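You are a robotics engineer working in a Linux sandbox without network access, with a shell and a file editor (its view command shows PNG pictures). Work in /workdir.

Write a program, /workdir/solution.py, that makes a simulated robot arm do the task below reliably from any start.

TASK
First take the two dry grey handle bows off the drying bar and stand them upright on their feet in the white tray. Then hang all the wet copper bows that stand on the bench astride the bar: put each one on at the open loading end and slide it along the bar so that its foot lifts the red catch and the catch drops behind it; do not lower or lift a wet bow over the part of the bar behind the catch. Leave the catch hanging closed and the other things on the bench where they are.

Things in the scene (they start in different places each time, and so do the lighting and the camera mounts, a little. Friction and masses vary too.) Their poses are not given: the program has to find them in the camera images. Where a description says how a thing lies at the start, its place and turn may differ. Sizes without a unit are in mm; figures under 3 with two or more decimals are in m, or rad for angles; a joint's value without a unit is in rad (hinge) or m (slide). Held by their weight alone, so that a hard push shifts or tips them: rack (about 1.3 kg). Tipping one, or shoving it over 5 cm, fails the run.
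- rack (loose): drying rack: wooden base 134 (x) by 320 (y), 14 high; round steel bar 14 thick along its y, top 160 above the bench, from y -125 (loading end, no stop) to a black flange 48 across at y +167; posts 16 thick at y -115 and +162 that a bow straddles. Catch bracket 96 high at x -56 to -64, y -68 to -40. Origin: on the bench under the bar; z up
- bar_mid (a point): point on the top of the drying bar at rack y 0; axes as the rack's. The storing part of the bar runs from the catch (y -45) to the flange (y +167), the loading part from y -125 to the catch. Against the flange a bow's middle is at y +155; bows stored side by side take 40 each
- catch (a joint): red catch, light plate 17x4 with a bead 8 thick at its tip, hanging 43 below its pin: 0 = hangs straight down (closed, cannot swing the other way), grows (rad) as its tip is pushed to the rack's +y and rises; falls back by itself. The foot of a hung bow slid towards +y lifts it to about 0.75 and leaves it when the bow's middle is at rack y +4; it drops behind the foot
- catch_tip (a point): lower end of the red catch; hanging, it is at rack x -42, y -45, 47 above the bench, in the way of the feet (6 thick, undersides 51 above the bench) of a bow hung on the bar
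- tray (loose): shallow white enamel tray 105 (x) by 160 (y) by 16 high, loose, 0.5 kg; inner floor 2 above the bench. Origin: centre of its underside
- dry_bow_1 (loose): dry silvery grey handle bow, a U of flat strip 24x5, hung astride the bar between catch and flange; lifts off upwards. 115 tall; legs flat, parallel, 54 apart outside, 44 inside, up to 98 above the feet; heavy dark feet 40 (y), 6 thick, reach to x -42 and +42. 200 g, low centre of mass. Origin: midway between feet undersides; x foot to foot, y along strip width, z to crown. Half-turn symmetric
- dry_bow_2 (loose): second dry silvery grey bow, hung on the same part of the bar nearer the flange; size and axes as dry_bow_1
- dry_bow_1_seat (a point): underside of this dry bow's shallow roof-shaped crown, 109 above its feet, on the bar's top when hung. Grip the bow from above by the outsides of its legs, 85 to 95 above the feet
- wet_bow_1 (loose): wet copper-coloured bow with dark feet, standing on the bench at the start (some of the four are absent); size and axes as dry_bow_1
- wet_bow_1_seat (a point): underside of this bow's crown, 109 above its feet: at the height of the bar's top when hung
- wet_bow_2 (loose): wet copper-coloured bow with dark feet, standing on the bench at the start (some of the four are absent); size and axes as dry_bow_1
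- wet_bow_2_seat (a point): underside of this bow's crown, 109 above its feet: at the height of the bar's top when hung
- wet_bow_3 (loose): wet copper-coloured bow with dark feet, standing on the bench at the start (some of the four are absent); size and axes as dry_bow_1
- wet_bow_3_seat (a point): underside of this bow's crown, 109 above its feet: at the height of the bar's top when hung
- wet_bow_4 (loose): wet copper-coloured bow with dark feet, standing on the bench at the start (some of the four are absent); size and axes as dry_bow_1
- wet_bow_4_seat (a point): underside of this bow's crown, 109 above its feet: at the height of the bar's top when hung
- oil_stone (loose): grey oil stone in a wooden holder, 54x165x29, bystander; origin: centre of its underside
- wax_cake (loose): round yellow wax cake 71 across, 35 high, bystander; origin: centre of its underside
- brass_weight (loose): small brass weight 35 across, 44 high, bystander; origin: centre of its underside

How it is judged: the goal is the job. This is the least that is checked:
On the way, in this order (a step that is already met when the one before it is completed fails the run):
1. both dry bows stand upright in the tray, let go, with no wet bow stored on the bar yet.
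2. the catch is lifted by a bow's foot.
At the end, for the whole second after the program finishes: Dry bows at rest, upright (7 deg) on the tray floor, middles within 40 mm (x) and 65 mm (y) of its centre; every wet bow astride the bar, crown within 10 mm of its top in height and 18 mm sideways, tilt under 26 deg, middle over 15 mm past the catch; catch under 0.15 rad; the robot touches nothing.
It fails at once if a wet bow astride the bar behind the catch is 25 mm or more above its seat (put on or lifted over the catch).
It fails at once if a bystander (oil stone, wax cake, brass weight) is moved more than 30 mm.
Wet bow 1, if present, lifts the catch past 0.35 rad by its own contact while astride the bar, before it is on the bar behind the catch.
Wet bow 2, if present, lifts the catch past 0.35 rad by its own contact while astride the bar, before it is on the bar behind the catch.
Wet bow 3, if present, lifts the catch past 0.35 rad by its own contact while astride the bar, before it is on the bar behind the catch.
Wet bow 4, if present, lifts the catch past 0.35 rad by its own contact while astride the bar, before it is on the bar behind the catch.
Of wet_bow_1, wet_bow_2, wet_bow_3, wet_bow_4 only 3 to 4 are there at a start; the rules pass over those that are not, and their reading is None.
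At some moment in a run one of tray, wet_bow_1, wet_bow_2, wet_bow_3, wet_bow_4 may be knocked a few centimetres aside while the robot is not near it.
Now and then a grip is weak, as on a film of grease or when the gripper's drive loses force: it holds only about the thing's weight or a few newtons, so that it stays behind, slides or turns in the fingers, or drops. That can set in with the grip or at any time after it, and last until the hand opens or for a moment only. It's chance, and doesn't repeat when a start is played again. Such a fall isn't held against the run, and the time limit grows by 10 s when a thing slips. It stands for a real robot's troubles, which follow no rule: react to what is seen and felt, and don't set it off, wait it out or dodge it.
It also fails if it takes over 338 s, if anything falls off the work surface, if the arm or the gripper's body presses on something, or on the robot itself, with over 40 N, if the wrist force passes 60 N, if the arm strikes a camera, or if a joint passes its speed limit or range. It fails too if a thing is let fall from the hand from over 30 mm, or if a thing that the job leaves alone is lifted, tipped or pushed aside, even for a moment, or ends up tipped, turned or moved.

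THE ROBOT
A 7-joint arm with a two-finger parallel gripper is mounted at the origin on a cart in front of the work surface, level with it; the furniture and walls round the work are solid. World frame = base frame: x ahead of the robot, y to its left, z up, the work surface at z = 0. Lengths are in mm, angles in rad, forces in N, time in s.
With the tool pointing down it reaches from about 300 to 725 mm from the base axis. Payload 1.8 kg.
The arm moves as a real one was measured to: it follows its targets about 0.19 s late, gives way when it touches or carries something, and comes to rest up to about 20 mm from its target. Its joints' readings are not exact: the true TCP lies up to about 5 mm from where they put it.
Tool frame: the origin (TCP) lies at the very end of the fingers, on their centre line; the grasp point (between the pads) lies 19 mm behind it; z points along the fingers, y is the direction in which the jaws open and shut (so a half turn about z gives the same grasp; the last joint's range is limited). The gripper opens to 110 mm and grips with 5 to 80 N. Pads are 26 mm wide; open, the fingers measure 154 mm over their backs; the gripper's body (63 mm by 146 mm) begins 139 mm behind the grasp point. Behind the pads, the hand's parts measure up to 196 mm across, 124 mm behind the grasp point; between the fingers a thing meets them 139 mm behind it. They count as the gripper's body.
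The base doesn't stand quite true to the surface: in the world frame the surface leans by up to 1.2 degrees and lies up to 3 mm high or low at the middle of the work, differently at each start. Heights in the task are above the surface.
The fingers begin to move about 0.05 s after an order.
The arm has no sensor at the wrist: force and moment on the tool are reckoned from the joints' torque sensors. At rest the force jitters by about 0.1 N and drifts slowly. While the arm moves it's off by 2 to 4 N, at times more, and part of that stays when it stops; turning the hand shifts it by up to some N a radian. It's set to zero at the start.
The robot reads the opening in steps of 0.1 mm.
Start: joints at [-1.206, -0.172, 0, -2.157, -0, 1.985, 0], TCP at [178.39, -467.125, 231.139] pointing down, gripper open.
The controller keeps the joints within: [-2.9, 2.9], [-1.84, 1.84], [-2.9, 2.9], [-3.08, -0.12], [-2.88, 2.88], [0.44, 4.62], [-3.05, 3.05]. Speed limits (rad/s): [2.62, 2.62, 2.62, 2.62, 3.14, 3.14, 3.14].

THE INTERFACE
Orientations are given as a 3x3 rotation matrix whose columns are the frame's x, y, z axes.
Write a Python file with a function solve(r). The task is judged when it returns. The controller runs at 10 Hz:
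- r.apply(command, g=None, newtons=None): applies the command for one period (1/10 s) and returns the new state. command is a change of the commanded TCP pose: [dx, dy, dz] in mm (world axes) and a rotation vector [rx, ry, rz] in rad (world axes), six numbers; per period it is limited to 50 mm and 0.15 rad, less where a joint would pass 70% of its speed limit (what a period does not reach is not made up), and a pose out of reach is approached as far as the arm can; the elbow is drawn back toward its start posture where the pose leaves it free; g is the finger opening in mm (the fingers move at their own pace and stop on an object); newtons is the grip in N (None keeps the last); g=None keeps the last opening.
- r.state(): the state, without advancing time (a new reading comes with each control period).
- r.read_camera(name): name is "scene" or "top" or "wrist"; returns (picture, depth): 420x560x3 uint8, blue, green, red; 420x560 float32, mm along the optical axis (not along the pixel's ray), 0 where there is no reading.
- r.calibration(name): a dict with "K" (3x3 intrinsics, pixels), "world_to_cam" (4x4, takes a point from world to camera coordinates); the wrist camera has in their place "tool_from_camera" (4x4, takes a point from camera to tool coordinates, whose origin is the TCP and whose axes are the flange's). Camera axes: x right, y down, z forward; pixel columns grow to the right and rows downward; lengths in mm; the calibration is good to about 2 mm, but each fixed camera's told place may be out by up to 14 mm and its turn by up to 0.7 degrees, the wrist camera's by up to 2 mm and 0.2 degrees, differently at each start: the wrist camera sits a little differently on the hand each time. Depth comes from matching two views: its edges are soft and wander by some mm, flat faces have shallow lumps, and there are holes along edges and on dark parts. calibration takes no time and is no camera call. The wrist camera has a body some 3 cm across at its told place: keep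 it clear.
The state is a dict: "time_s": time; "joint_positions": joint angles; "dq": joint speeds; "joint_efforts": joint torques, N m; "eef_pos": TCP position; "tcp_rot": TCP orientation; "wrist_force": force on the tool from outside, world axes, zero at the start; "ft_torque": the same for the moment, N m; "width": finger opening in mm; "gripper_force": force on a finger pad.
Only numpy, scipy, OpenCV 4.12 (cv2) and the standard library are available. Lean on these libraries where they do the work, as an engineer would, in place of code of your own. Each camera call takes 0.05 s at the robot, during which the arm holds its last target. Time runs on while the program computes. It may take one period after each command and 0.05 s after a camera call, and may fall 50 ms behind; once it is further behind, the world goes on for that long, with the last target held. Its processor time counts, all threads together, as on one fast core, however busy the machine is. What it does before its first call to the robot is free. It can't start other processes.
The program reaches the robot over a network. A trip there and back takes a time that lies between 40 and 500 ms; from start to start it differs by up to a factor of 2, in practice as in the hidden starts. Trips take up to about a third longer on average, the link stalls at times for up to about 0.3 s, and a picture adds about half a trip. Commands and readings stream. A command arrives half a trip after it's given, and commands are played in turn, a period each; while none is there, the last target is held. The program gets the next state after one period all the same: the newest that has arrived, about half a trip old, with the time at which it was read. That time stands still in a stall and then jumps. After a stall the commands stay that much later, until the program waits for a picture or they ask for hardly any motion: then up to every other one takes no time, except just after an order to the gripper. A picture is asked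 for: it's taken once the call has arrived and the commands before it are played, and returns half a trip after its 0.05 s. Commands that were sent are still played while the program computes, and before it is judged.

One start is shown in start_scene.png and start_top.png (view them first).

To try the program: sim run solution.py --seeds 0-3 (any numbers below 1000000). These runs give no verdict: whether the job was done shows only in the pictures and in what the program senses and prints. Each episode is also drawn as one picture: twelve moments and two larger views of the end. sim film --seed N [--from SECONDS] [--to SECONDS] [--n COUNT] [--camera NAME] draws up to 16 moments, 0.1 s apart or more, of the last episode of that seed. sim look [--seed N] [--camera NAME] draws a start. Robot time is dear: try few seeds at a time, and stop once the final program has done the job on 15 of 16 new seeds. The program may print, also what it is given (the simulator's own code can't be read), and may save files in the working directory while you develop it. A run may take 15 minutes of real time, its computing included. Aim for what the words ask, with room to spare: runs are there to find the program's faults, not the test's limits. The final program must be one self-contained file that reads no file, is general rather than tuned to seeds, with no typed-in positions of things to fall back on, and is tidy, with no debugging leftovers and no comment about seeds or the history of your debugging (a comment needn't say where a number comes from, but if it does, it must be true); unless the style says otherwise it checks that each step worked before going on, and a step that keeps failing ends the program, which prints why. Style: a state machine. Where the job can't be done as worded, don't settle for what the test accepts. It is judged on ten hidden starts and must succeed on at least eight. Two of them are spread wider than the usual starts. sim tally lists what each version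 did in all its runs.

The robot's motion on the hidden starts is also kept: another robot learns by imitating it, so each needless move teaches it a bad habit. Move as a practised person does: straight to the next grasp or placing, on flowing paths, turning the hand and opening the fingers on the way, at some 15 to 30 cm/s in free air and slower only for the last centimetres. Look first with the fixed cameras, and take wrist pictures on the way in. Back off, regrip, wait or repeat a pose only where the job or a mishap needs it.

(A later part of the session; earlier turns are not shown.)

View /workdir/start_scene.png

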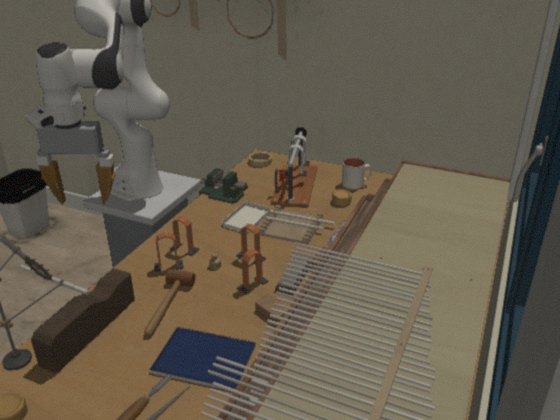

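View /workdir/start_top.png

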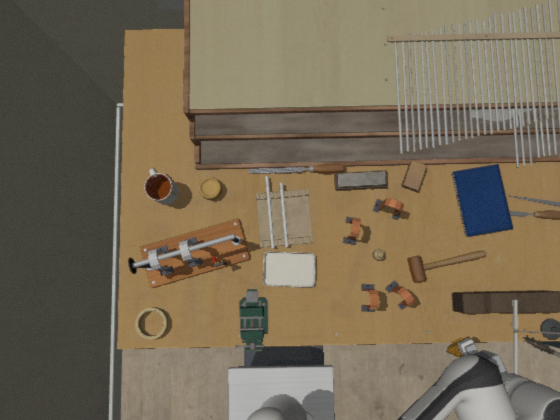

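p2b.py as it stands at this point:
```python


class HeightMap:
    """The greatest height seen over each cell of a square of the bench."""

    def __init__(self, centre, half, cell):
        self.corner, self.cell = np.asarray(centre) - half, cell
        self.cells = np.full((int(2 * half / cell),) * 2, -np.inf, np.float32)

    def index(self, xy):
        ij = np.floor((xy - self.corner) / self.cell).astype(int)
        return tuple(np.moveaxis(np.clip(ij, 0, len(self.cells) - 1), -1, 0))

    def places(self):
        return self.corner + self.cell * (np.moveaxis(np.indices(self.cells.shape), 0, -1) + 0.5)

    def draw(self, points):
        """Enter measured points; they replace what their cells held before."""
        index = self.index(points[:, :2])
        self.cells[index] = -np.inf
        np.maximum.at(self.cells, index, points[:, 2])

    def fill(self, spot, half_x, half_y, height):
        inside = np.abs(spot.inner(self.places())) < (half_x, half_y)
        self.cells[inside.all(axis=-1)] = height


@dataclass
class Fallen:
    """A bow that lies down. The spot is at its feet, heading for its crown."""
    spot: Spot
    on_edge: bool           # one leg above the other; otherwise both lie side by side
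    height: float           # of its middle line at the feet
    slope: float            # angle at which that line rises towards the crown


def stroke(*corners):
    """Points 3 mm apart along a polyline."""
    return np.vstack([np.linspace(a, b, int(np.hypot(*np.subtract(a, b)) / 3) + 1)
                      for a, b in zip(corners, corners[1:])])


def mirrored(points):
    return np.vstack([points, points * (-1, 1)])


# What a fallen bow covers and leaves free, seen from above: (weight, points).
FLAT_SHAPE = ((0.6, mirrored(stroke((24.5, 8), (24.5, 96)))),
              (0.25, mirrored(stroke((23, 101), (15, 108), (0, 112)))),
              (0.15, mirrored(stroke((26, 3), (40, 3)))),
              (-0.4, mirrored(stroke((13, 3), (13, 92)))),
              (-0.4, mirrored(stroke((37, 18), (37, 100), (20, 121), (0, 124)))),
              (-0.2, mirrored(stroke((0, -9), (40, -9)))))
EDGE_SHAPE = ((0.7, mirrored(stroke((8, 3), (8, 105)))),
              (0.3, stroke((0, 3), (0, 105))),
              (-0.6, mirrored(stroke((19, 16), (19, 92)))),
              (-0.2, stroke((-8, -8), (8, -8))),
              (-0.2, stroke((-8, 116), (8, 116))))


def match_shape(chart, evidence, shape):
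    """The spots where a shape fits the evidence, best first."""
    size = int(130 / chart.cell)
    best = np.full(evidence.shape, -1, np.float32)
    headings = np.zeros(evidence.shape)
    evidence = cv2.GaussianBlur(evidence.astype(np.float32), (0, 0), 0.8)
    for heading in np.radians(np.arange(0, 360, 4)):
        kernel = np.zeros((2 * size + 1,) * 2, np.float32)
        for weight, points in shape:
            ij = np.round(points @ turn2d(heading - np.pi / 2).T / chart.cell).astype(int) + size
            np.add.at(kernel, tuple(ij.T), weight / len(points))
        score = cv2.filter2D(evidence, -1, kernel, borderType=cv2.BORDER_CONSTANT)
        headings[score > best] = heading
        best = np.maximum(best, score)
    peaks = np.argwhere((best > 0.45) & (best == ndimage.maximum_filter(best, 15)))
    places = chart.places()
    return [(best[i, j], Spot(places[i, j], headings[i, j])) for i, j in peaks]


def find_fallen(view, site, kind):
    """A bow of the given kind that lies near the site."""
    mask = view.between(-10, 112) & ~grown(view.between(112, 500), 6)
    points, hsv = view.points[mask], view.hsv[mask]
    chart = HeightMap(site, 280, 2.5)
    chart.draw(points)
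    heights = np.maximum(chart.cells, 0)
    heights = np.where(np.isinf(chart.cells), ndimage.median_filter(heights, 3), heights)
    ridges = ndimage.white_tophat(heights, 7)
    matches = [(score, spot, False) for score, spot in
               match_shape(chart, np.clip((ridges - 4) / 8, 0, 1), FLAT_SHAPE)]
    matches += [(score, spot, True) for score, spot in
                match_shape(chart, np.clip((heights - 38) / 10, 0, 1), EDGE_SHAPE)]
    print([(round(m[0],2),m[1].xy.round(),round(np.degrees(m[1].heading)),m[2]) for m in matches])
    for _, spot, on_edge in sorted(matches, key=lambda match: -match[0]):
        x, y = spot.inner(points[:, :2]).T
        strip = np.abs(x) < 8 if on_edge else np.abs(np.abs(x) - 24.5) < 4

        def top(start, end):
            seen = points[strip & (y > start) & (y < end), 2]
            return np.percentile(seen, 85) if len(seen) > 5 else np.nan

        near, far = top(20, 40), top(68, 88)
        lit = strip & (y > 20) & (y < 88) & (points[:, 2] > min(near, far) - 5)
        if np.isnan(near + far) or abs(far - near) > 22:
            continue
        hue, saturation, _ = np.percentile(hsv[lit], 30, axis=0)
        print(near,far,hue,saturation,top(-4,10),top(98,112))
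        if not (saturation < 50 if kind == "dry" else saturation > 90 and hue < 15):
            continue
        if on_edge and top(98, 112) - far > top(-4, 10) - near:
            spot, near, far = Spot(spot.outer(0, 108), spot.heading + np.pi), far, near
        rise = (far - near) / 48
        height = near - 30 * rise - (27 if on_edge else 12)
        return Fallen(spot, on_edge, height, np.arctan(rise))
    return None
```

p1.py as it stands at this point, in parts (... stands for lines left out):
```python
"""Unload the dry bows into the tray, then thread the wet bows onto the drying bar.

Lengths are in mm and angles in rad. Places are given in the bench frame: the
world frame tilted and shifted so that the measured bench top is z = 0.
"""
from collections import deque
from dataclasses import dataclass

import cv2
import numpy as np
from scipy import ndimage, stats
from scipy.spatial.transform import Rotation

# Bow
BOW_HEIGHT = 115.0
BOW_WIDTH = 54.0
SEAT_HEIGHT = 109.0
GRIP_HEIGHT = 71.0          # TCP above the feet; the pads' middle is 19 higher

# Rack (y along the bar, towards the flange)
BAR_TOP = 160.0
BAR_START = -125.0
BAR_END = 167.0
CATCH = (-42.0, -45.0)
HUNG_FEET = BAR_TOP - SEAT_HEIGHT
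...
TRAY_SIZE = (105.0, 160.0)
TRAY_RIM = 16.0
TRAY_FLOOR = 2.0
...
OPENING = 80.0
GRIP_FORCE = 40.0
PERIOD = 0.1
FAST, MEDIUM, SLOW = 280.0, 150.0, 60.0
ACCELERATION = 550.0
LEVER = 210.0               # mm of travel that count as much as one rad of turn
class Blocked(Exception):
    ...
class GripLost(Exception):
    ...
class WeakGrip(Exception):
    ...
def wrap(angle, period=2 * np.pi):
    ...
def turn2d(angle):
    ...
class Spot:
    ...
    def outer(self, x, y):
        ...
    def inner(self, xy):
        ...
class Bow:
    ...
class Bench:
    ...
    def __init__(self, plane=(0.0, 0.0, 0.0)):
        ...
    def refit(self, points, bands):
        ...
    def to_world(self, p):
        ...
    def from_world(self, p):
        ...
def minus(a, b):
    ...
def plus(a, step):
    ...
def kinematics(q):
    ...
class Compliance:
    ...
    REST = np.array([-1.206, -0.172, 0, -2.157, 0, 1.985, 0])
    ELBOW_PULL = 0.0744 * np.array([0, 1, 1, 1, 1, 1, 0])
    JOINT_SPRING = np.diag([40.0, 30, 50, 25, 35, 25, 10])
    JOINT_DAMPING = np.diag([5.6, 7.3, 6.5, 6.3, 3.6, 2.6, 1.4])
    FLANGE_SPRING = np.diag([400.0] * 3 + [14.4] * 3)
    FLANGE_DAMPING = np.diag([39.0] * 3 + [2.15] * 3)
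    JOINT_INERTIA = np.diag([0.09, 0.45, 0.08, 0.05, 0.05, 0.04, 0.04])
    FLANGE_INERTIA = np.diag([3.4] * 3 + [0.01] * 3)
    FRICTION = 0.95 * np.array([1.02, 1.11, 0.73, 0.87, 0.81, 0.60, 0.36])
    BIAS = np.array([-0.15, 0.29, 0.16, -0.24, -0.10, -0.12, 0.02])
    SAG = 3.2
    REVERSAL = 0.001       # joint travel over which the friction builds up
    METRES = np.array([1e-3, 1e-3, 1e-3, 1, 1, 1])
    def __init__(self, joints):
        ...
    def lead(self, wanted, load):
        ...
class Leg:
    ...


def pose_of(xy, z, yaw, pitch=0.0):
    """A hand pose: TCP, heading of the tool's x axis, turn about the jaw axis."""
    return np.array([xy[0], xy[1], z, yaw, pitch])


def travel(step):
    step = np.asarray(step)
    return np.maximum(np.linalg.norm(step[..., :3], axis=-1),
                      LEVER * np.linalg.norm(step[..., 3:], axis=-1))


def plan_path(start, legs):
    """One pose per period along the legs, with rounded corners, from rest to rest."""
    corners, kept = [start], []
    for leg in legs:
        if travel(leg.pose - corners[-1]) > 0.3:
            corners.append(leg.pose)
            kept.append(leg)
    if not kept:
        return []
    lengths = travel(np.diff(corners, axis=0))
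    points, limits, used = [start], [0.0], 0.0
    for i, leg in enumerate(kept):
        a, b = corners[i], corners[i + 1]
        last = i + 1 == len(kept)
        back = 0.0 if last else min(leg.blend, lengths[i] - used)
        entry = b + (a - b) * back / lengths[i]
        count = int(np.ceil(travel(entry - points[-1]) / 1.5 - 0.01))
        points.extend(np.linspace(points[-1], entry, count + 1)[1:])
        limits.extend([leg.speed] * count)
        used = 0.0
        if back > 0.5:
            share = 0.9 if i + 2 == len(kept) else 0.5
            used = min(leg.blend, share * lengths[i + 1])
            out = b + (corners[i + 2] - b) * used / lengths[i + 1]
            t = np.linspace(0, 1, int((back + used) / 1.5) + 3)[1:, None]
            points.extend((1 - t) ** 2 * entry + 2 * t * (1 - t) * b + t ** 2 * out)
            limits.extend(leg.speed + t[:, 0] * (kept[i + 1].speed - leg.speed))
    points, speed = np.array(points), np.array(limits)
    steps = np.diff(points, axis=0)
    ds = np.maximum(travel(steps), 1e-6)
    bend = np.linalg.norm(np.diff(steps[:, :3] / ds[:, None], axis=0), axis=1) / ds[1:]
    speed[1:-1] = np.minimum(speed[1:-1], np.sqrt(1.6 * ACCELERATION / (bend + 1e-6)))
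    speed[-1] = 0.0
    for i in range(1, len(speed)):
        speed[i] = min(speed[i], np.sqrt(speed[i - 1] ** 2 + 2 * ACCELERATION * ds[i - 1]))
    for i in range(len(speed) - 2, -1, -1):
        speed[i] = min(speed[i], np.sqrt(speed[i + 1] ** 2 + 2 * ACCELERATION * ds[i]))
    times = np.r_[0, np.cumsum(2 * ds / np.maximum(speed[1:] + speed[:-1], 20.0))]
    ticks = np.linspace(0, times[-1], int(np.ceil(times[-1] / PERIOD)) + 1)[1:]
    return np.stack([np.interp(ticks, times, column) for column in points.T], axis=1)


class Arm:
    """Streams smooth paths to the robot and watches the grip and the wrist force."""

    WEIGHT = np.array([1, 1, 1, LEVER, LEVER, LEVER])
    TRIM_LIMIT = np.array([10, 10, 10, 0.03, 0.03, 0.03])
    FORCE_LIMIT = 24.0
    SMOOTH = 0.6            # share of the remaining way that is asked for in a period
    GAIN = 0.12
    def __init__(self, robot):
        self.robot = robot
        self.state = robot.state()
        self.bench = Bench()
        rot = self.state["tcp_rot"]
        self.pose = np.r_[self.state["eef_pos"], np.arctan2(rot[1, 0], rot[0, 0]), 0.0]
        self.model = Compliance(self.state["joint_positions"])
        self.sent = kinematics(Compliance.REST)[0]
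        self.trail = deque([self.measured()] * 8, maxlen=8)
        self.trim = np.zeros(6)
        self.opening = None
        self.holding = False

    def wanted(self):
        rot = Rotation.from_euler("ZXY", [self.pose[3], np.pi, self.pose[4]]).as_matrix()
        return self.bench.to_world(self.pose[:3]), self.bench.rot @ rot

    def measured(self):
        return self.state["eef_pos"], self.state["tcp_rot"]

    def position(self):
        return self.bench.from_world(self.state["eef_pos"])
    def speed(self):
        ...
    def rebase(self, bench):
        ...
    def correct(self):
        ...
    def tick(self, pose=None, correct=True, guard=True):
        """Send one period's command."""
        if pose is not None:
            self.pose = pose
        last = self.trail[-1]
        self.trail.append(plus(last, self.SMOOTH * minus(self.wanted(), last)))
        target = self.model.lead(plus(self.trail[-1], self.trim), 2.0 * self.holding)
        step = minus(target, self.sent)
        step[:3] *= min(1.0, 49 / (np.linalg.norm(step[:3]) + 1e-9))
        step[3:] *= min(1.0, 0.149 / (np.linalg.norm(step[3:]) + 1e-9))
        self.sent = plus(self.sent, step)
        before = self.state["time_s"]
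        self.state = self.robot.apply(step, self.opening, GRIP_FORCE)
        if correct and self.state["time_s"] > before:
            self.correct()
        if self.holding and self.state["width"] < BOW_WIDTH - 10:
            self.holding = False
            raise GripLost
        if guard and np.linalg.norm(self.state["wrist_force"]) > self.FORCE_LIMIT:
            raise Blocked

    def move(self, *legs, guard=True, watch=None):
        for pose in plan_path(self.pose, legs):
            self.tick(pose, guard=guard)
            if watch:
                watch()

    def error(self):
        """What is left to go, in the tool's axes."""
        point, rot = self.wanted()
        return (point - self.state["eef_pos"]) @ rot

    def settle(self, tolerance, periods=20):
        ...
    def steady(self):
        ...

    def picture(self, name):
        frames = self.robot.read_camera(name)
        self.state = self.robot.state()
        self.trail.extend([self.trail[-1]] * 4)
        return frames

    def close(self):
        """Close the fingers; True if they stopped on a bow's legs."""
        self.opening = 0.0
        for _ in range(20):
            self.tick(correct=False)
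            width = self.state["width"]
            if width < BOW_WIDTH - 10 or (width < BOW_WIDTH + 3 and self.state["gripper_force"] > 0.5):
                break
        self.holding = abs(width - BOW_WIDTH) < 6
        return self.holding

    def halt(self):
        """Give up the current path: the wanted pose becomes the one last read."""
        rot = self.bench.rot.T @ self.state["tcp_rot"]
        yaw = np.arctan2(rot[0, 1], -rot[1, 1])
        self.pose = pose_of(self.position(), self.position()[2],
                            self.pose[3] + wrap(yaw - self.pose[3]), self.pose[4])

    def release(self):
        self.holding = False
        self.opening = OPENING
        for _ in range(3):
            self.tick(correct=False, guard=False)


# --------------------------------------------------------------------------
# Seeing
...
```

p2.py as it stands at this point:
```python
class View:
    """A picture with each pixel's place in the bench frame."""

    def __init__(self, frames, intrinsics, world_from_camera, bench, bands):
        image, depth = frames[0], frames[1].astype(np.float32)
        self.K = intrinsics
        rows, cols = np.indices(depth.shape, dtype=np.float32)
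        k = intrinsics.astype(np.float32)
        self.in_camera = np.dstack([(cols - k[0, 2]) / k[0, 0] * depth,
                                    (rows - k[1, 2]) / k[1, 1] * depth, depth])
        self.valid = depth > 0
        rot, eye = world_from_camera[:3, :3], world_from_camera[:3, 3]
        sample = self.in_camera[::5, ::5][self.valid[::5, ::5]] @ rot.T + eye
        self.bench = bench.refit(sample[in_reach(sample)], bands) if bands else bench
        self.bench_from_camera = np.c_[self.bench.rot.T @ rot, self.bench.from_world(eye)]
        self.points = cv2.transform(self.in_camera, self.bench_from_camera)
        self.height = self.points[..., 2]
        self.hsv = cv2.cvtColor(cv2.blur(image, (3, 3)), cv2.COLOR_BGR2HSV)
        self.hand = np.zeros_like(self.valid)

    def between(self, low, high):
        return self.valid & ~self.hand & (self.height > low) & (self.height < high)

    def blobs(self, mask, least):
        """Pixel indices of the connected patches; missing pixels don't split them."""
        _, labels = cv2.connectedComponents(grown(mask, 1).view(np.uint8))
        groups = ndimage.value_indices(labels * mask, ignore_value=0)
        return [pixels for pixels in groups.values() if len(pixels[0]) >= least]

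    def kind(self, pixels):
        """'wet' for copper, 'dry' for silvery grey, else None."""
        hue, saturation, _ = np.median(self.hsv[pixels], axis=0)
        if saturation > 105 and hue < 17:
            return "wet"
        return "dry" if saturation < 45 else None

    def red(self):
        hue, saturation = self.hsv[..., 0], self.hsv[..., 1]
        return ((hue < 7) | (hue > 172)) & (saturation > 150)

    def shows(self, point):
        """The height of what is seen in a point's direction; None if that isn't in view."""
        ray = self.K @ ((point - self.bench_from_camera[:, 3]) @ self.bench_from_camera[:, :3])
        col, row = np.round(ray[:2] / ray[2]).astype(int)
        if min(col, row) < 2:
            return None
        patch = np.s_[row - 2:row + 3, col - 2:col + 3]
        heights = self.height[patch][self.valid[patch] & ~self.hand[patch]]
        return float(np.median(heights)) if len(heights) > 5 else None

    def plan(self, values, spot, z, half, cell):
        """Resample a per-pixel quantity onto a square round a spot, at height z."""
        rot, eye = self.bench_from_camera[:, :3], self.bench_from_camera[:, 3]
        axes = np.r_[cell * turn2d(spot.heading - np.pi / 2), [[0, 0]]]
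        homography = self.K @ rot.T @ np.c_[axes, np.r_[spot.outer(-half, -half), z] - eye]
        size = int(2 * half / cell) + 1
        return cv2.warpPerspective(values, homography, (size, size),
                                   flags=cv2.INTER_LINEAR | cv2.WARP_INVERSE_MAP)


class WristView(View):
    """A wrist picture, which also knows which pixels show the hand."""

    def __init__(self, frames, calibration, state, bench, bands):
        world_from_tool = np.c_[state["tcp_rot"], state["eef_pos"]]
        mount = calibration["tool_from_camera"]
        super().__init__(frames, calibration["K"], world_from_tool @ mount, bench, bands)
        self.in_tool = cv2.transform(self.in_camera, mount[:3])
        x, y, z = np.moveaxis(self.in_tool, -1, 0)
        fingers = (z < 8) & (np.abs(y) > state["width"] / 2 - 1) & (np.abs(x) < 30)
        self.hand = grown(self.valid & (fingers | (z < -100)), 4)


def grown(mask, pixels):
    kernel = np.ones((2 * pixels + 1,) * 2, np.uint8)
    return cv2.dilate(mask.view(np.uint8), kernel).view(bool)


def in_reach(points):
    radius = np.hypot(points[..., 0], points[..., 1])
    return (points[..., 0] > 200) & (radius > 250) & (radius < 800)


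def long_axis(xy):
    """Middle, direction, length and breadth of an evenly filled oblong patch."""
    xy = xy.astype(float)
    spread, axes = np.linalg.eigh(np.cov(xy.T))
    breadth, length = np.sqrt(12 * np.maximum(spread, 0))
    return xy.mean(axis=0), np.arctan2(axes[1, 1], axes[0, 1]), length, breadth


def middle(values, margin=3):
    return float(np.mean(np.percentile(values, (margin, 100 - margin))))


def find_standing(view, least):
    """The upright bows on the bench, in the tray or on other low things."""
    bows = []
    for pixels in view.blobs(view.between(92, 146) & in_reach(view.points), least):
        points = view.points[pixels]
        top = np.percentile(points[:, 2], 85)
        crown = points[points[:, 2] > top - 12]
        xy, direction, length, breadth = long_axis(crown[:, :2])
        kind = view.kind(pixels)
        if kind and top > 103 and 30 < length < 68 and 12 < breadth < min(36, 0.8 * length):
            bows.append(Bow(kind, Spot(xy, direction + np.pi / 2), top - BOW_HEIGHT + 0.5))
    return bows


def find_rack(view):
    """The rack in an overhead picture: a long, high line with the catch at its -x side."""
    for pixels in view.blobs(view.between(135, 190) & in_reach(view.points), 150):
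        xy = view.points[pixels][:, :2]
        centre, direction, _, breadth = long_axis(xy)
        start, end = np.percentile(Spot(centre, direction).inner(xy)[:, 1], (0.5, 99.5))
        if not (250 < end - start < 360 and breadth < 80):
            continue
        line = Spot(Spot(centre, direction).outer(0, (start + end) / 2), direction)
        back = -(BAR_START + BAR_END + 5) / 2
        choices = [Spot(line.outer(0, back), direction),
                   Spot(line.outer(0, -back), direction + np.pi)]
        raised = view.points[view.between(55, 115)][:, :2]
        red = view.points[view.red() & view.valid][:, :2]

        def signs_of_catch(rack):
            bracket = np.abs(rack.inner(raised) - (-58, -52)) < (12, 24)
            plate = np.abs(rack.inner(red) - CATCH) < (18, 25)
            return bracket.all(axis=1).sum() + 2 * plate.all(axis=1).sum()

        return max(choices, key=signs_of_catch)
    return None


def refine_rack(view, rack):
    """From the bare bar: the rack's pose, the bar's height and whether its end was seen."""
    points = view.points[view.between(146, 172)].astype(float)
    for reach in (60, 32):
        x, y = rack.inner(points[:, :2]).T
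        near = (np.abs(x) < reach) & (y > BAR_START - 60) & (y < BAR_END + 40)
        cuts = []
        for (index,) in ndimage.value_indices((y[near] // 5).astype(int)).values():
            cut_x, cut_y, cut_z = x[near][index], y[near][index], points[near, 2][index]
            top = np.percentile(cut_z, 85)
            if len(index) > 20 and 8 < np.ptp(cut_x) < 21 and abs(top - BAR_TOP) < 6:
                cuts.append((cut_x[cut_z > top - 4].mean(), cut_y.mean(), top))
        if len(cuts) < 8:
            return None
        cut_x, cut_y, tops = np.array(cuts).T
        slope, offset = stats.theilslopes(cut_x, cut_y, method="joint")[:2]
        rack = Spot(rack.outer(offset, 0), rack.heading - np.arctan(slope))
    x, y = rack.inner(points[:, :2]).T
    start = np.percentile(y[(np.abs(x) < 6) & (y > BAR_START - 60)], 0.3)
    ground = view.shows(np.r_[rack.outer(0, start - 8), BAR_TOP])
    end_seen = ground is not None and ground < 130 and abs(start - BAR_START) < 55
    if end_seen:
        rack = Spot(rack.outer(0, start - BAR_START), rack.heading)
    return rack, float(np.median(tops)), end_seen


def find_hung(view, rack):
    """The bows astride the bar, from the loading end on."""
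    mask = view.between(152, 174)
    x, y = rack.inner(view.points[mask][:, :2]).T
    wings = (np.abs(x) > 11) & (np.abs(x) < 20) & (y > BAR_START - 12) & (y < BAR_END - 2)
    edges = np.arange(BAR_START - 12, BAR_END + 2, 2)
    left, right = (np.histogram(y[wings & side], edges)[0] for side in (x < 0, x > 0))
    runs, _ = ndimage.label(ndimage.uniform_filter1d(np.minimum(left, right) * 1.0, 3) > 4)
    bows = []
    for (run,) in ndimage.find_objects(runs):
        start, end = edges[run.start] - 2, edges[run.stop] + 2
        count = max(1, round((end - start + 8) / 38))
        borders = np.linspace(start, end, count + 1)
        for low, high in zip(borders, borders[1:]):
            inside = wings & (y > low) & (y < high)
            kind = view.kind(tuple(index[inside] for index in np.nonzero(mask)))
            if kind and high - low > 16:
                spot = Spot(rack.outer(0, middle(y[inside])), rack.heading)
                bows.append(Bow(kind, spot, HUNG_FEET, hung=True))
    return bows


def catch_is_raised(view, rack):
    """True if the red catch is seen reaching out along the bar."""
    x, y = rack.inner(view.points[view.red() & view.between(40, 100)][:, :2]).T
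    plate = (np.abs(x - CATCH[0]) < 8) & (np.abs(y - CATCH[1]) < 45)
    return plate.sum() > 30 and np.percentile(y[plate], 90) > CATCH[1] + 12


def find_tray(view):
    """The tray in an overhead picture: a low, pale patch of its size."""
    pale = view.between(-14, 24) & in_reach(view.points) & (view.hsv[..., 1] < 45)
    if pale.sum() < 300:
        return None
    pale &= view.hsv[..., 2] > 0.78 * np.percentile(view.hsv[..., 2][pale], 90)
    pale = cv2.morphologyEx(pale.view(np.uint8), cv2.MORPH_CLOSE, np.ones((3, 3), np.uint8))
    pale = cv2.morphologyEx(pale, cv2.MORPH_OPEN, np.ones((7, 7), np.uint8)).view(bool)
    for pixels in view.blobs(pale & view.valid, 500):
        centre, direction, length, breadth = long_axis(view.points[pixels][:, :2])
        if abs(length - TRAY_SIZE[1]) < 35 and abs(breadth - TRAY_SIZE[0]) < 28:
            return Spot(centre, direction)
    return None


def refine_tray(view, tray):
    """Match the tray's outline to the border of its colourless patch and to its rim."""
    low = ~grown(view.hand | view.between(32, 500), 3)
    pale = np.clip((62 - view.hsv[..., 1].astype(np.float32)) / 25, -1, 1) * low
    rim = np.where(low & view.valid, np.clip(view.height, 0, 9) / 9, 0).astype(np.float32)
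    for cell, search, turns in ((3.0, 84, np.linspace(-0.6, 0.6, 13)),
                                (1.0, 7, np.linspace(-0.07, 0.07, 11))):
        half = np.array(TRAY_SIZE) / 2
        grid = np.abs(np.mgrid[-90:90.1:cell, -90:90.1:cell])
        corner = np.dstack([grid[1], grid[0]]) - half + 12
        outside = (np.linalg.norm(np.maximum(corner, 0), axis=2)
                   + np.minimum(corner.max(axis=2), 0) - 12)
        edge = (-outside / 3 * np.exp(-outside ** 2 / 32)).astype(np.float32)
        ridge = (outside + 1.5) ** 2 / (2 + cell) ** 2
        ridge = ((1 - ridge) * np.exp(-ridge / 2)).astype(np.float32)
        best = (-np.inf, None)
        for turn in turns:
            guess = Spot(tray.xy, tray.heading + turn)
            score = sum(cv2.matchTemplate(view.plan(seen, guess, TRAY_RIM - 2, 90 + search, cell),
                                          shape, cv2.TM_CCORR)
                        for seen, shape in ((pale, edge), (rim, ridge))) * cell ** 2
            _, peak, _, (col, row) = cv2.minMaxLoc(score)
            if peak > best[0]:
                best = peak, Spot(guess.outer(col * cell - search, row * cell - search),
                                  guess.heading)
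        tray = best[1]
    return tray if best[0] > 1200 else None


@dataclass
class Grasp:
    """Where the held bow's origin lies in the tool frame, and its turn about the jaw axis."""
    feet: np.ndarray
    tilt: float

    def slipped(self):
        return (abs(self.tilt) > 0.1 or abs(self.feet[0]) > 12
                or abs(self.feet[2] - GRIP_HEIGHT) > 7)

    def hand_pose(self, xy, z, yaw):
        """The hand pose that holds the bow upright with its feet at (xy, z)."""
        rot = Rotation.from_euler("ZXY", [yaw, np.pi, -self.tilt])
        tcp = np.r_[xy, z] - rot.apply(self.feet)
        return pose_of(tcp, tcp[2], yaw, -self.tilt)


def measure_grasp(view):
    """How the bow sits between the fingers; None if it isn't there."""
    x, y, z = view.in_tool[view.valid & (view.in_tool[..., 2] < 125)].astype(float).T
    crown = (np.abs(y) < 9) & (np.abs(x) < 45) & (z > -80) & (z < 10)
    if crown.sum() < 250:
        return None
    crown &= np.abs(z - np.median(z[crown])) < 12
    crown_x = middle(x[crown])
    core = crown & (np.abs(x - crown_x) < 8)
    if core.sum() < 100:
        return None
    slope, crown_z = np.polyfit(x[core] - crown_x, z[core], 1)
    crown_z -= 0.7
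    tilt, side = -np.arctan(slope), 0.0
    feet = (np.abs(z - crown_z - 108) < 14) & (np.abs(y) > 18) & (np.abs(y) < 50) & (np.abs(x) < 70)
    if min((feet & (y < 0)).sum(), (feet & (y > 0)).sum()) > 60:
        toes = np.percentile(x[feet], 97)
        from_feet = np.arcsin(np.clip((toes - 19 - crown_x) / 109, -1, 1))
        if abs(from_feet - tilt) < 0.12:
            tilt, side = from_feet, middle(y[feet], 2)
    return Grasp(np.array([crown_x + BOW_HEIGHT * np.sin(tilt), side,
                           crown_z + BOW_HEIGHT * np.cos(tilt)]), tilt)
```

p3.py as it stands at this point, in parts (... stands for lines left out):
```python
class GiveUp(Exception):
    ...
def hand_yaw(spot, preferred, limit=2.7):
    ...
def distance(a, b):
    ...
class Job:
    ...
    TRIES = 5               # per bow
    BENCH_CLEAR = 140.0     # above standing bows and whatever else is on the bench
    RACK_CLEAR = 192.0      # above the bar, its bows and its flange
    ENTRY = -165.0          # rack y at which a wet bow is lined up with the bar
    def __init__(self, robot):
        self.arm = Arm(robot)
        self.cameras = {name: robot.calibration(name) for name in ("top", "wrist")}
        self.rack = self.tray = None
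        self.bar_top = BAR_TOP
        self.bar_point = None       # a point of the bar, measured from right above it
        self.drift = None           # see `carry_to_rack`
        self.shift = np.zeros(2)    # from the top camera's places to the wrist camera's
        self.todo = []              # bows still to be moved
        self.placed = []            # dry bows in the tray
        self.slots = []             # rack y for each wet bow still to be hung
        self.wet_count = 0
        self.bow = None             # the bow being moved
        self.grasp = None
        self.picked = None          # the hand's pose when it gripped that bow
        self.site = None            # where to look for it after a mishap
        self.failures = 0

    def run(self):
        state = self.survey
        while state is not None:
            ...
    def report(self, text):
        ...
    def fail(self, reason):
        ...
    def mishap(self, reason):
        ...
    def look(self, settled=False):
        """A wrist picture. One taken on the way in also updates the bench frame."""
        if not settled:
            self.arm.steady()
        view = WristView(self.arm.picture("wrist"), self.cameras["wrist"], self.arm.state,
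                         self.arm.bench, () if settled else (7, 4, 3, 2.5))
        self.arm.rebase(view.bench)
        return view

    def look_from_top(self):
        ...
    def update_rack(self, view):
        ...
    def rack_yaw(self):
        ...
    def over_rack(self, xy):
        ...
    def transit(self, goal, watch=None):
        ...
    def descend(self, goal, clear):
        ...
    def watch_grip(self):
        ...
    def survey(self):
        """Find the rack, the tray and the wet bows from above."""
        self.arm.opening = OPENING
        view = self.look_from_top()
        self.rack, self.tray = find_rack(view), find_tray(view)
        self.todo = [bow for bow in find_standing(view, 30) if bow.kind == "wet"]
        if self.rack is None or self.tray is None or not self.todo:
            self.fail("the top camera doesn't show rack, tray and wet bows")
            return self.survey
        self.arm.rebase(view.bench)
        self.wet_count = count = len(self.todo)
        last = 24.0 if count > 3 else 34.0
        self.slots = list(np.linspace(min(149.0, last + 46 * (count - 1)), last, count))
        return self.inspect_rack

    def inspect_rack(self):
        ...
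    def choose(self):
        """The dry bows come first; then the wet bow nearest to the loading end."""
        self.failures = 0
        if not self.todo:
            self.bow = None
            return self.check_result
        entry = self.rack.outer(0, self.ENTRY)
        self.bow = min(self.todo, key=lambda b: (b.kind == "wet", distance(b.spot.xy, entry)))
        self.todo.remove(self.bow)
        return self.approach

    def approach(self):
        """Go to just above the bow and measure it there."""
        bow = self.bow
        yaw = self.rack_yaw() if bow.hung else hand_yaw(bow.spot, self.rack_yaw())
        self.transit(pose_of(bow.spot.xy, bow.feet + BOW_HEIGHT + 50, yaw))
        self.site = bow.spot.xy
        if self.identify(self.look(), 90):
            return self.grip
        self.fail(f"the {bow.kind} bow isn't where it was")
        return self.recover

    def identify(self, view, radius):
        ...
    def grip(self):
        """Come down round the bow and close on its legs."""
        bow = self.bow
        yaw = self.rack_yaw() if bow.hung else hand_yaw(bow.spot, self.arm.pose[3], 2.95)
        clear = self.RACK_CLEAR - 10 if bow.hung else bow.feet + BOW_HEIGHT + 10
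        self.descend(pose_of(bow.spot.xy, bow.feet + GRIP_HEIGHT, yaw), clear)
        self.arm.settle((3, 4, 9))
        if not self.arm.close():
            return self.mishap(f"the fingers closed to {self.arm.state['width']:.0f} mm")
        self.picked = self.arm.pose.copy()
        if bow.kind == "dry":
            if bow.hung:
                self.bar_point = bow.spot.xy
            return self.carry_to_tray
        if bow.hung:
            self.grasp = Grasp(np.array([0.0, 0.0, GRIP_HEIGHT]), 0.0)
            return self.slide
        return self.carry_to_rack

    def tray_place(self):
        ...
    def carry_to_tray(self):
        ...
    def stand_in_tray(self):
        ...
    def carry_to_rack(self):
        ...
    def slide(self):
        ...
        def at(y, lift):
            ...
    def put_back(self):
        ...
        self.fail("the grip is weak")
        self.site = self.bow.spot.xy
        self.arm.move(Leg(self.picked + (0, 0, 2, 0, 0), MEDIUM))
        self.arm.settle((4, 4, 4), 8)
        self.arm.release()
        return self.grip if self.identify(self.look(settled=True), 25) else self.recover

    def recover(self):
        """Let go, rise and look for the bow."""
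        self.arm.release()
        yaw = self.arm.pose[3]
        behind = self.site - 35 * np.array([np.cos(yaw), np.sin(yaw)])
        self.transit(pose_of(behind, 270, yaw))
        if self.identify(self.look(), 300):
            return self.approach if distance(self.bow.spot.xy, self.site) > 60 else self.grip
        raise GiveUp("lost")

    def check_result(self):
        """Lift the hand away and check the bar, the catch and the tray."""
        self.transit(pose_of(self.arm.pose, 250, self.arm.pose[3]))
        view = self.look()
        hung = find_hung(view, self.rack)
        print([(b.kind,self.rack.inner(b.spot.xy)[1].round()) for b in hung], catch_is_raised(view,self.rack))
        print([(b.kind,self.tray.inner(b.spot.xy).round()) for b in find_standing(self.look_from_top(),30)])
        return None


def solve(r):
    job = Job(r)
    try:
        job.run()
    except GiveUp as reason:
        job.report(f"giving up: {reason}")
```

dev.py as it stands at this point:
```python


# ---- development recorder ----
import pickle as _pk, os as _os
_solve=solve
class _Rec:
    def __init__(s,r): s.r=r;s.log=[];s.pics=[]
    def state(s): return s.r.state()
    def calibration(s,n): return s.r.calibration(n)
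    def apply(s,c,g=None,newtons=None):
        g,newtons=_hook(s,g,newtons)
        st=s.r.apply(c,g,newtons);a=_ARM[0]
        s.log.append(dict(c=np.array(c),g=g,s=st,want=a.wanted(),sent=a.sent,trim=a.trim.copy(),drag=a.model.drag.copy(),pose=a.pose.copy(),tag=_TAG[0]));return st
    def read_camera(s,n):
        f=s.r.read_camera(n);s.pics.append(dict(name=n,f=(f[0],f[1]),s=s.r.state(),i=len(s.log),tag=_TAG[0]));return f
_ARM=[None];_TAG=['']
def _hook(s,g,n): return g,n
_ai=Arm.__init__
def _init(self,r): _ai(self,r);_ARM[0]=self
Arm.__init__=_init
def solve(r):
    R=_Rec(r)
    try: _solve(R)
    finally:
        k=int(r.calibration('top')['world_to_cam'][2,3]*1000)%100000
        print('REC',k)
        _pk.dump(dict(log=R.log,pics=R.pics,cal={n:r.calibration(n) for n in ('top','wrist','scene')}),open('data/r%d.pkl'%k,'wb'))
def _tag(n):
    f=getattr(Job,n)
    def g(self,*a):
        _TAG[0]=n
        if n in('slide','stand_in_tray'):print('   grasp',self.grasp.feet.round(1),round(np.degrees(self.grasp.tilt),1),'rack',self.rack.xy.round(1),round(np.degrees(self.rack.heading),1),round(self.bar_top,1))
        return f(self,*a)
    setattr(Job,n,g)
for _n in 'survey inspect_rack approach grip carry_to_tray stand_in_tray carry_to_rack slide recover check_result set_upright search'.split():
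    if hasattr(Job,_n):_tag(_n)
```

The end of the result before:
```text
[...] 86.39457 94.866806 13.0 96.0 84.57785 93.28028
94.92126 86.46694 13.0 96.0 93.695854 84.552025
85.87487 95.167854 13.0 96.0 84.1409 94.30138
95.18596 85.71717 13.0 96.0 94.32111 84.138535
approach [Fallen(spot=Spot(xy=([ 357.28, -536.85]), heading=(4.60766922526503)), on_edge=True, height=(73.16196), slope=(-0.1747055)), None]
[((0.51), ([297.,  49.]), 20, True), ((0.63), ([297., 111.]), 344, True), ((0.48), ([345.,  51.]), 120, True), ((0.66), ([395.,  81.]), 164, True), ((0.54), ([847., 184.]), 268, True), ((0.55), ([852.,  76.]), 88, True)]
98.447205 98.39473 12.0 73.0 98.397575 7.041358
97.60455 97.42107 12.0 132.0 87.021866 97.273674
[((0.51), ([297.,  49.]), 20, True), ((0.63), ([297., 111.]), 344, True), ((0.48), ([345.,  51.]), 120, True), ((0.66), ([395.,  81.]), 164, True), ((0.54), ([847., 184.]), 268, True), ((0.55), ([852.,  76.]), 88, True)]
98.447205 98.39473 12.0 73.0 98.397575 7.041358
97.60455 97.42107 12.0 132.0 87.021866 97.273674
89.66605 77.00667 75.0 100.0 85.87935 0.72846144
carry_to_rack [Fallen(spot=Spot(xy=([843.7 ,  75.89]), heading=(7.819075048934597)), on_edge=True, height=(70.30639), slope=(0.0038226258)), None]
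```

```bash
cd /workdir; python3 - <<'E'
import re
def rep(s,a,b):
    assert s.count(a)==1,a
    return s.replace(a,b)
s=open('p2b.py').read()
s=re.sub(r' +print\(.*\n','',s)
s=rep(s,'''def match_shape(chart, evidence, shape):
    """The spots where a shape fits the evidence, best first."""''','''def match_shape(chart, evidence, shape, least):
    """Scores and spots of the places where a shape fits the evidence."""''')
s=rep(s,"best > 0.45","best > least");s=rep(s,"0, 1), FLAT_SHAPE)","0, 1), FLAT_SHAPE, 0.58)");s=rep(s,"0, 1), EDGE_SHAPE)","0, 1), EDGE_SHAPE, 0.71)")
s=rep(s,"(27 if on_edge else 12)","(28 if on_edge else 10)");s=rep(s,"HeightMap(site, 280, 2.5)","HeightMap(site, 260, 2.5)")
s=rep(s,'''towards the crown
''','''towards the crown

    def width(self):
        """What the fingers close on."""
        return STRIP_WIDTH if self.on_edge else BOW_WIDTH

    def opening(self):
        return self.width() + 22

    def hand_pose(self, spot, height, slope, tilt, flip):
        """The hand's pose on this bow when the bow's middle line is as given.

        `tilt` is the tool's angle from straight down towards the feet while the bow lies.
        """
        along, above = (62.0, 8.0) if self.on_edge else (66.0, -4.0)
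        ahead, up = turn2d(slope) @ (along, above)
        pitch = slope - self.slope - tilt
        return pose_of(spot.outer(0, ahead), height + up,
                       spot.heading + np.pi * flip, -pitch if flip else pitch)

    def grip_pose(self, tilt, flip):
        return self.hand_pose(self.spot, self.height, self.slope, tilt, flip)

    def standing_pose(self, spot, tilt, flip):
        """The bow is on the edge of its feet, so near upright that it rights itself."""
        lean, half_foot = (0.3, 42.0) if self.on_edge else (0.18, 20.0)
        return self.hand_pose(spot, half_foot * np.sin(lean) - 1.5, np.pi / 2 - lean, tilt, flip)
''')
s=rep(s,'''    def fill(self''','''    def overlap(self, pose, opening):
        """How far the hand at a pose would reach down into the things on the bench."""
        points = pose[:3] + hand_outline(opening) @ tool_axes(pose).T
        return max(0.0, float((self.cells[self.index(points[:, :2])] - points[:, 2]).max()))

    def fill(self''')
s=rep(s,'''class HeightMap:''','''@cache
def hand_outline(opening):
    """Points on the outside of fingers, body, camera and wrist, in the tool frame."""
    points = []
    for back in range(0, 141, 10):
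        points += product((-13, 13), (opening / 2, opening / 2 + 5 + 0.25 * back), (-back,))
    points += product((-40, 0, 40), (0, 30, 60, 85), (-150, -185, -220))
    points += product((65, 100), (0, 35), (-195, -245))
    points += product((-65, 0, 65), (0, 65), (-250, -290))
    points += product((-120, -60, 0, 60, 120), (0, 60, 120), (-330, -400))
    return np.vstack([points, np.multiply(points, (1, -1, 1))])


class HeightMap:''')
open('p2b.py','w').write(s)

s=open('p1.py').read()
s=rep(s,"from dataclasses import dataclass\n","from copy import copy\nfrom dataclasses import dataclass\nfrom functools import cache\nfrom itertools import product\n")
s=rep(s,"SEAT_HEIGHT = 109.0\n","STRIP_WIDTH = 24.0\nSEAT_HEIGHT = 109.0\n")
s=rep(s,'''def travel(''','''def tool_axes(pose):
    return Rotation.from_euler("ZXY", [pose[3], np.pi, pose[4]]).as_matrix()


def travel(''')
s=rep(s,'''    def wanted(self):
        rot = Rotation.from_euler("ZXY", [self.pose[3], np.pi, self.pose[4]]).as_matrix()
        return self.bench.to_world(self.pose[:3]), self.bench.rot @ rot
''','''    def in_world(self, pose):
        return self.bench.to_world(pose[:3]), self.bench.rot @ tool_axes(pose)

    def wanted(self):
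        return self.in_world(self.pose)
''')
s=rep(s,'''    def error(self):''','''    def can_follow(self, legs):
        """True if the path keeps the joints well within their ranges and speeds."""
        model = copy(self.model)
        for pose in plan_path(self.pose, legs):
            model.lead(self.in_world(pose), 0.0)
            if (np.any((model.joints < self.JOINTS_LOW) | (model.joints > self.JOINTS_HIGH))
                    or np.abs(model.step).max() > 1.7 * PERIOD):
                return False
        return True

    def error(self):''')
s=rep(s,"    FORCE_LIMIT =","    JOINTS_LOW = np.array([-2.6, -1.5, -2.6, -2.95, -2.5, 0.8, -2.9])\n    JOINTS_HIGH = np.array([2.6, 1.5, 2.6, -0.6, 2.5, 4.2, 2.9])\n    FORCE_LIMIT =")
s=rep(s,'''        self.holding = False

    def in_world''','''        self.holding = False
        self.held_width = BOW_WIDTH

    def in_world''')
s=rep(s,'''if self.holding and self.state["width"] < BOW_WIDTH - 10:''','''if self.holding and self.state["width"] < self.held_width - 10:''')
a=s.index("    def close(self)");b=s.index("    def halt")
s=s[:a]+'''    def close(self, expected=BOW_WIDTH):
        """Close the fingers; True if they stopped at the expected width."""
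        self.opening, self.held_width = 0.0, expected
        for _ in range(15):
            self.tick(correct=False)
            excess = self.state["width"] - expected
            if excess < -10 or (excess < 3 and self.state["gripper_force"] > 0.5):
                break
        self.holding = abs(excess) < 6
        return self.holding

'''+s[b:]
s=rep(s,'''    def release(self):
        self.holding = False
        self.opening = OPENING
''','''    def release(self):
        self.holding = False
        self.opening = self.held_width + OPENING - BOW_WIDTH
''')
open('p1.py','w').write(s)

s=open('p2.py').read()
s=rep(s,'''        rot = Rotation.from_euler("ZXY", [yaw, np.pi, -self.tilt])
        tcp = np.r_[xy, z] - rot.apply(self.feet)
        return pose_of(tcp, tcp[2], yaw, -self.tilt)
''','''        pose = pose_of(xy, z, yaw, -self.tilt)
        pose[:3] -= tool_axes(pose) @ self.feet
        return pose
''')
s=rep(s,'''    def slipped(self):
        return (abs(self.tilt) > 0.1 or abs(self.feet[0]) > 12
                or abs(self.feet[2] - GRIP_HEIGHT) > 7)

''','')
open('p2.py','w').write(s)

s=open('p3.py').read()
s=rep(s,"        self.arm.rebase(view.bench)\n        self.wet_count","        self.arm.rebase(view.bench)\n        self.overview = view.points[view.valid]\n        self.wet_count")
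s=rep(s,"        self.rack = self.tray = None\n","        self.rack = self.tray = None\n        self.overview = None        # the points of the first overhead picture\n")
s=rep(s,"        self.failures = 0\n\n    def run","        self.fallen = None          # the view and the pose in which it was found lying\n        self.failures = 0\n\n    def run")
s=rep(s,"        self.transit(pose_of(bow.spot.xy, bow.feet + BOW_HEIGHT + 50, yaw))\n","        self.arm.opening = OPENING\n        self.transit(pose_of(bow.spot.xy, bow.feet + BOW_HEIGHT + 50, yaw))\n")
s=rep(s,'''        bow = self.bow
        yaw = self.rack_yaw() if bow.hung else hand_yaw(bow.spot, self.arm.pose[3], 2.95)
''','''        bow = self.bow
        self.arm.opening = OPENING
        yaw = self.rack_yaw() if bow.hung else hand_yaw(bow.spot, self.arm.pose[3], 2.95)
''')
a=s.index("    def recover(self):");b=s.index("def solve(r)")
s=s[:a]+'''    def recover(self):
        """Let go, rise and look for the bow: at the site, then behind and beyond it."""
        self.arm.release()
        bearing = np.arctan2(self.site[1], self.site[0])
        yaw = np.clip(self.arm.pose[3], bearing - 2.4, bearing + 2.4)
        for ahead in (-45, -220, 120):
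            xy = Spot(self.site, yaw).outer(0, ahead)
            xy *= np.clip(np.linalg.norm(xy), 340, 640) / np.linalg.norm(xy)
            self.transit(pose_of(xy, 270, yaw))
            view = self.look()
            if self.identify(view, 280):
                near = distance(self.bow.spot.xy, xy) < 120
                return self.grip if near else self.approach
            fallen = find_fallen(view, self.site, self.bow.kind)
            if fallen:
                self.report(f"the {self.bow.kind} bow has fallen over")
                self.fallen = view, fallen
                return self.set_upright
        raise GiveUp(f"the {self.bow.kind} bow isn't found in a pose in which it can be gripped")

    def obstacles(self, view, fallen):
        """A height map of everything on the bench but the fallen bow."""
        chart = HeightMap((450.0, 0.0), 720, 6.0)
        chart.draw(self.overview + np.r_[self.shift, 0])
        chart.draw(view.points[view.valid & ~view.hand])
        chart.cells = np.where(np.isinf(chart.cells), ndimage.maximum_filter(chart.cells, 3),
                               chart.cells)
        chart.fill(Spot(fallen.spot.outer(0, 60), fallen.spot.heading),
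                   fallen.width() / 2 + 8, 66, 0.0)
        for bow in self.todo + self.placed:
            chart.fill(bow.spot, 36, 20, bow.feet + BOW_HEIGHT)
        return chart

    def free_places(self, chart, near):
        """Middles of bare stretches of bench, the nearest first."""
        places = chart.places()
        in_tray = (np.abs(self.tray.inner(places)) < np.divide(TRAY_SIZE, 2)).all(axis=-1)
        bare = (np.abs(ndimage.median_filter(chart.cells, 3)) < 9) & ~in_tray
        room = ndimage.distance_transform_edt(bare) * chart.cell
        radius = np.linalg.norm(places, axis=-1)
        good = (room > 56) & (radius > 340) & (radius < 640) & ~self.over_rack(
            places.reshape(-1, 2)).reshape(radius.shape)
        chosen = []
        for xy in sorted(places[good], key=lambda xy: distance(xy, near)):
            if all(distance(xy, other) > 45 for other in chosen):
                chosen.append(xy)
        return chosen[:12]

    def plan_righting(self, chart, fallen):
        """The way down to a fallen bow and the way on to a free place, or None.

        The quarter turn is shared out: the hand leans one way when it grips and the
        other way when it sets down.
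        """
        def cost(pose):
            wrist = pose[:3] - 350 * tool_axes(pose)[:, 2]
            if not 270 < np.hypot(*wrist[:2]) < 760:
                return np.inf
            bearing = np.arctan2(wrist[1], wrist[0])
            pose[3] = bearing + wrap(pose[3] - bearing)
            return 60 * chart.overlap(pose, fallen.opening()) + 150 * pose[4] ** 2

        options = []
        places = self.free_places(chart, fallen.spot.xy)
        for tilt, flip in product((0.7, 0.5, 0.3), (False, True)):
            grip = fallen.grip_pose(tilt, flip)
            first = cost(grip)
            for xy, heading in product(places, np.radians(np.arange(0, 360, 30))):
                stand = fallen.standing_pose(Spot(xy, heading), tilt, flip)
                total = first + cost(stand) + 50 * abs(grip[3] - self.arm.pose[3])
                options.append((total + travel(stand - grip), grip, stand, xy))
        options = sorted((o for o in options if np.isfinite(o[0])), key=lambda o: o[0])

        def at_height(pose, z):
            return pose_of(pose, z, *pose[3:])

        unreachable = []
        for _, grip, stand, xy in options[:300]:
            if any(grip is other for other in unreachable):
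                continue
            down = [Leg(at_height(grip, 215), 200, 50), Leg(at_height(grip, grip[2] + 25), MEDIUM),
                    Leg(grip, SLOW)]
            if not self.arm.can_follow(down):
                unreachable.append(grip)
                continue
            crosses = self.over_rack(np.linspace(grip[:2], stand[:2], 20)).any()
            clear = (self.RACK_CLEAR if crosses else self.BENCH_CLEAR) + 70
            on = [Leg(at_height(grip, clear), MEDIUM, 50), Leg(at_height(stand, clear), 180, 50),
                  Leg(at_height(stand, stand[2] + 20), MEDIUM), Leg(stand, 40)]
            if self.arm.can_follow(down + on):
                return down, on, xy
        return None

    def set_upright(self):
        """Pick the fallen bow up, turn it and stand it on a free place of the bench."""
        view, fallen = self.fallen
        plan = self.plan_righting(self.obstacles(view, fallen), fallen)
        if plan is None:
            raise GiveUp("the arm can't reach the fallen bow in a way that lets it be stood up")
        down, on, xy = plan
        self.arm.opening = fallen.opening()
        self.arm.move(*down)
        self.arm.settle((3, 3, 3), 10)
        if not self.arm.close(fallen.width()):
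            return self.mishap("the fingers missed the fallen bow")
        self.arm.move(*on)
        self.arm.settle((4, 4, 4), 6)
        self.arm.release()
        self.bow = Bow(self.bow.kind, Spot(xy, self.arm.pose[3] + np.pi / 2 * fallen.on_edge), 0.0)
        return self.approach

    def check_result(self):
        """Lift the hand clear and check the bar, the catch, the tray and the bench."""
        self.transit(pose_of(self.rack.outer(0, 24), 250, self.rack_yaw()))
        view = self.look()
        self.update_rack(view)
        hung = find_hung(view, self.rack)
        if hung and (self.rack.inner(hung[0].spot.xy)[1] < 10 or catch_is_raised(view, self.rack)):
            self.fail("the catch hasn't dropped behind the last bow")
            self.bow = hung[0]
            self.slots = [max(24.0, self.rack.inner(self.bow.spot.xy)[1] + 8)]
            return self.grip
        if len(hung) < self.wet_count:
            raise GiveUp(f"only {len(hung)} of {self.wet_count} wet bows are seen on the bar")
        view = self.look_from_top()
        standing = find_standing(view, 30)
        self.todo = [bow for bow in standing if bow.kind == "wet" and bow.feet < 15]
        if self.todo:
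            if self.wet_count + len(self.todo) > 4:
                raise GiveUp("more copper things stand on the bench than the bar has room for")
            self.wet_count += len(self.todo)
            self.slots = [24.0] * len(self.todo)
            return self.choose
        in_tray = [bow for bow in standing if distance(bow.spot.xy, self.tray.xy) < 110]
        if len(in_tray) < 2:
            return self.check_tray
        self.report("done")
        return None

    def check_tray(self):
        """The top camera doesn't show both dry bows in the tray: look from close by."""
        yaw = hand_yaw(self.tray, self.rack_yaw())
        self.transit(pose_of(Spot(self.tray.xy, yaw).outer(0, -45), 230, yaw))
        view = self.look()
        self.tray = refine_tray(view, self.tray) or self.tray
        self.placed = [bow for bow in find_standing(view, 200) if bow.kind == "dry"
                       and np.all(np.abs(self.tray.inner(bow.spot.xy)) < (14, 62))]
        if len(self.placed) >= 2:
            self.report("done")
            return None
        self.bow, self.site = Bow("dry", self.tray, 0.0), self.tray.xy
        self.fail("a dry bow no longer stands in the tray")
        return self.recover


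'''+s[b:]
s=rep(s,'''        self.failures = 0
        if not self.todo:
            self.bow = None
            return self.check_result
''','''        if not self.todo:
            return self.check_result
        self.failures = 0
''')
open('p3.py','w').write(s)
E
sed -i 's/p2.py p3.py/p2.py p2b.py p3.py/' mk; sed -i 's/set_upright search/set_upright put_back check_tray/' dev.py;  sh mk h1.py; sim run t.py --seeds 4-7 | grep -v grasp
```

```text
seed 4: ran (51.51 s, 2.89 s of it while the program computed)
  peaks (forces smoothed over 0.04 s; joint_speed as a share of its limit): {'wrist_N': 5.11, 'joint_speed': 0.68}
  printed:
       DROP dry [462.  72. 238.]
       9.7 s  the bow slipped from the fingers
      11.6 s  the dry bow has fallen over
      33.4 s  a dry bow stands in the tray
       DROP dry [458.  51. 233.]
      41.7 s  the bow slipped from the fingers
      49.6 s  giving up: the dry bow isn't found in a pose in which it can be gripped
    REC 67648
seed 5: ran (92.36 s, 4.21 s of it while the program computed)
  peaks (forces smoothed over 0.04 s; joint_speed as a share of its limit): {'wrist_N': 22.53, 'joint_speed': 0.47}
  printed:
       DROP dry [456.  61. 256.]
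       9.2 s  the bow slipped from the fingers
      11.1 s  the dry bow has fallen over
      28.6 s  a dry bow stands in the tray
       DROP dry [447. 146. 263.]
      35.7 s  the bow slipped from the fingers
      37.8 s  the dry bow has fallen over
      57.3 s  a dry bow stands in the tray
       DROP wet [569. -18. 211.]
      65.2 s  the bow slipped from the fingers
      67.4 s  the wet bow has fallen over
      71.4 s  the fingers missed the fallen bow
      74.0 s  the wet bow has fallen over
      77.6 s  the fingers missed the fallen bow
      80.3 s  the wet bow has fallen over
      84.2 s  the fingers missed the fallen bow
      87.0 s  the wet bow has fallen over
      90.7 s  the fingers missed the fallen bow
      90.7 s  giving up: the fingers missed the fallen bow, and that was failure 5 of this step
    REC 87546
seed 6: ran (12.51 s, 0.62 s of it while the program computed)
  peaks (forces smoothed over 0.04 s; joint_speed as a share of its limit): {'wrist_N': 3.99, 'joint_speed': 0.26}
  printed:
       DROP dry [467.  35. 243.]
       8.8 s  the bow slipped from the fingers
      10.5 s  the dry bow has fallen over
      10.5 s  giving up: the arm can't reach the fallen bow in a way that lets it be stood up
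    REC 12197
seed 7: stopped at 65.73 s: the arm or the gripper's body pressed on something with over 40 N (65.73 s, 1.88 s of it while the program computed)
  peaks (forces smoothed over 0.04 s; joint_speed as a share of its limit): {'wrist_N': 6.3, 'joint_speed': 0.62}
  printed:
       DROP dry [443.  26. 241.]
       9.7 s  the bow slipped from the fingers
      18.9 s  a dry bow stands in the tray
       DROP dry [444. 139. 262.]
      26.6 s  the bow slipped from the fingers
      36.5 s  a dry bow stands in the tray
       DROP wet [548.  51. 211.]
      43.6 s  the bow slipped from the fingers
      45.9 s  the wet bow has fallen over
      50.8 s  the bow slipped from the fingers
      53.4 s  the wet bow has fallen over
seed 4 drawn, picture: /workdir/pics/film_29_4.png
seed 5 drawn, picture: /workdir/pics/film_29_5.png
seed 6 drawn, picture: /workdir/pics/film_29_6.png
seed 7 drawn, picture: /workdir/pics/film_29_7.png
4 run
```

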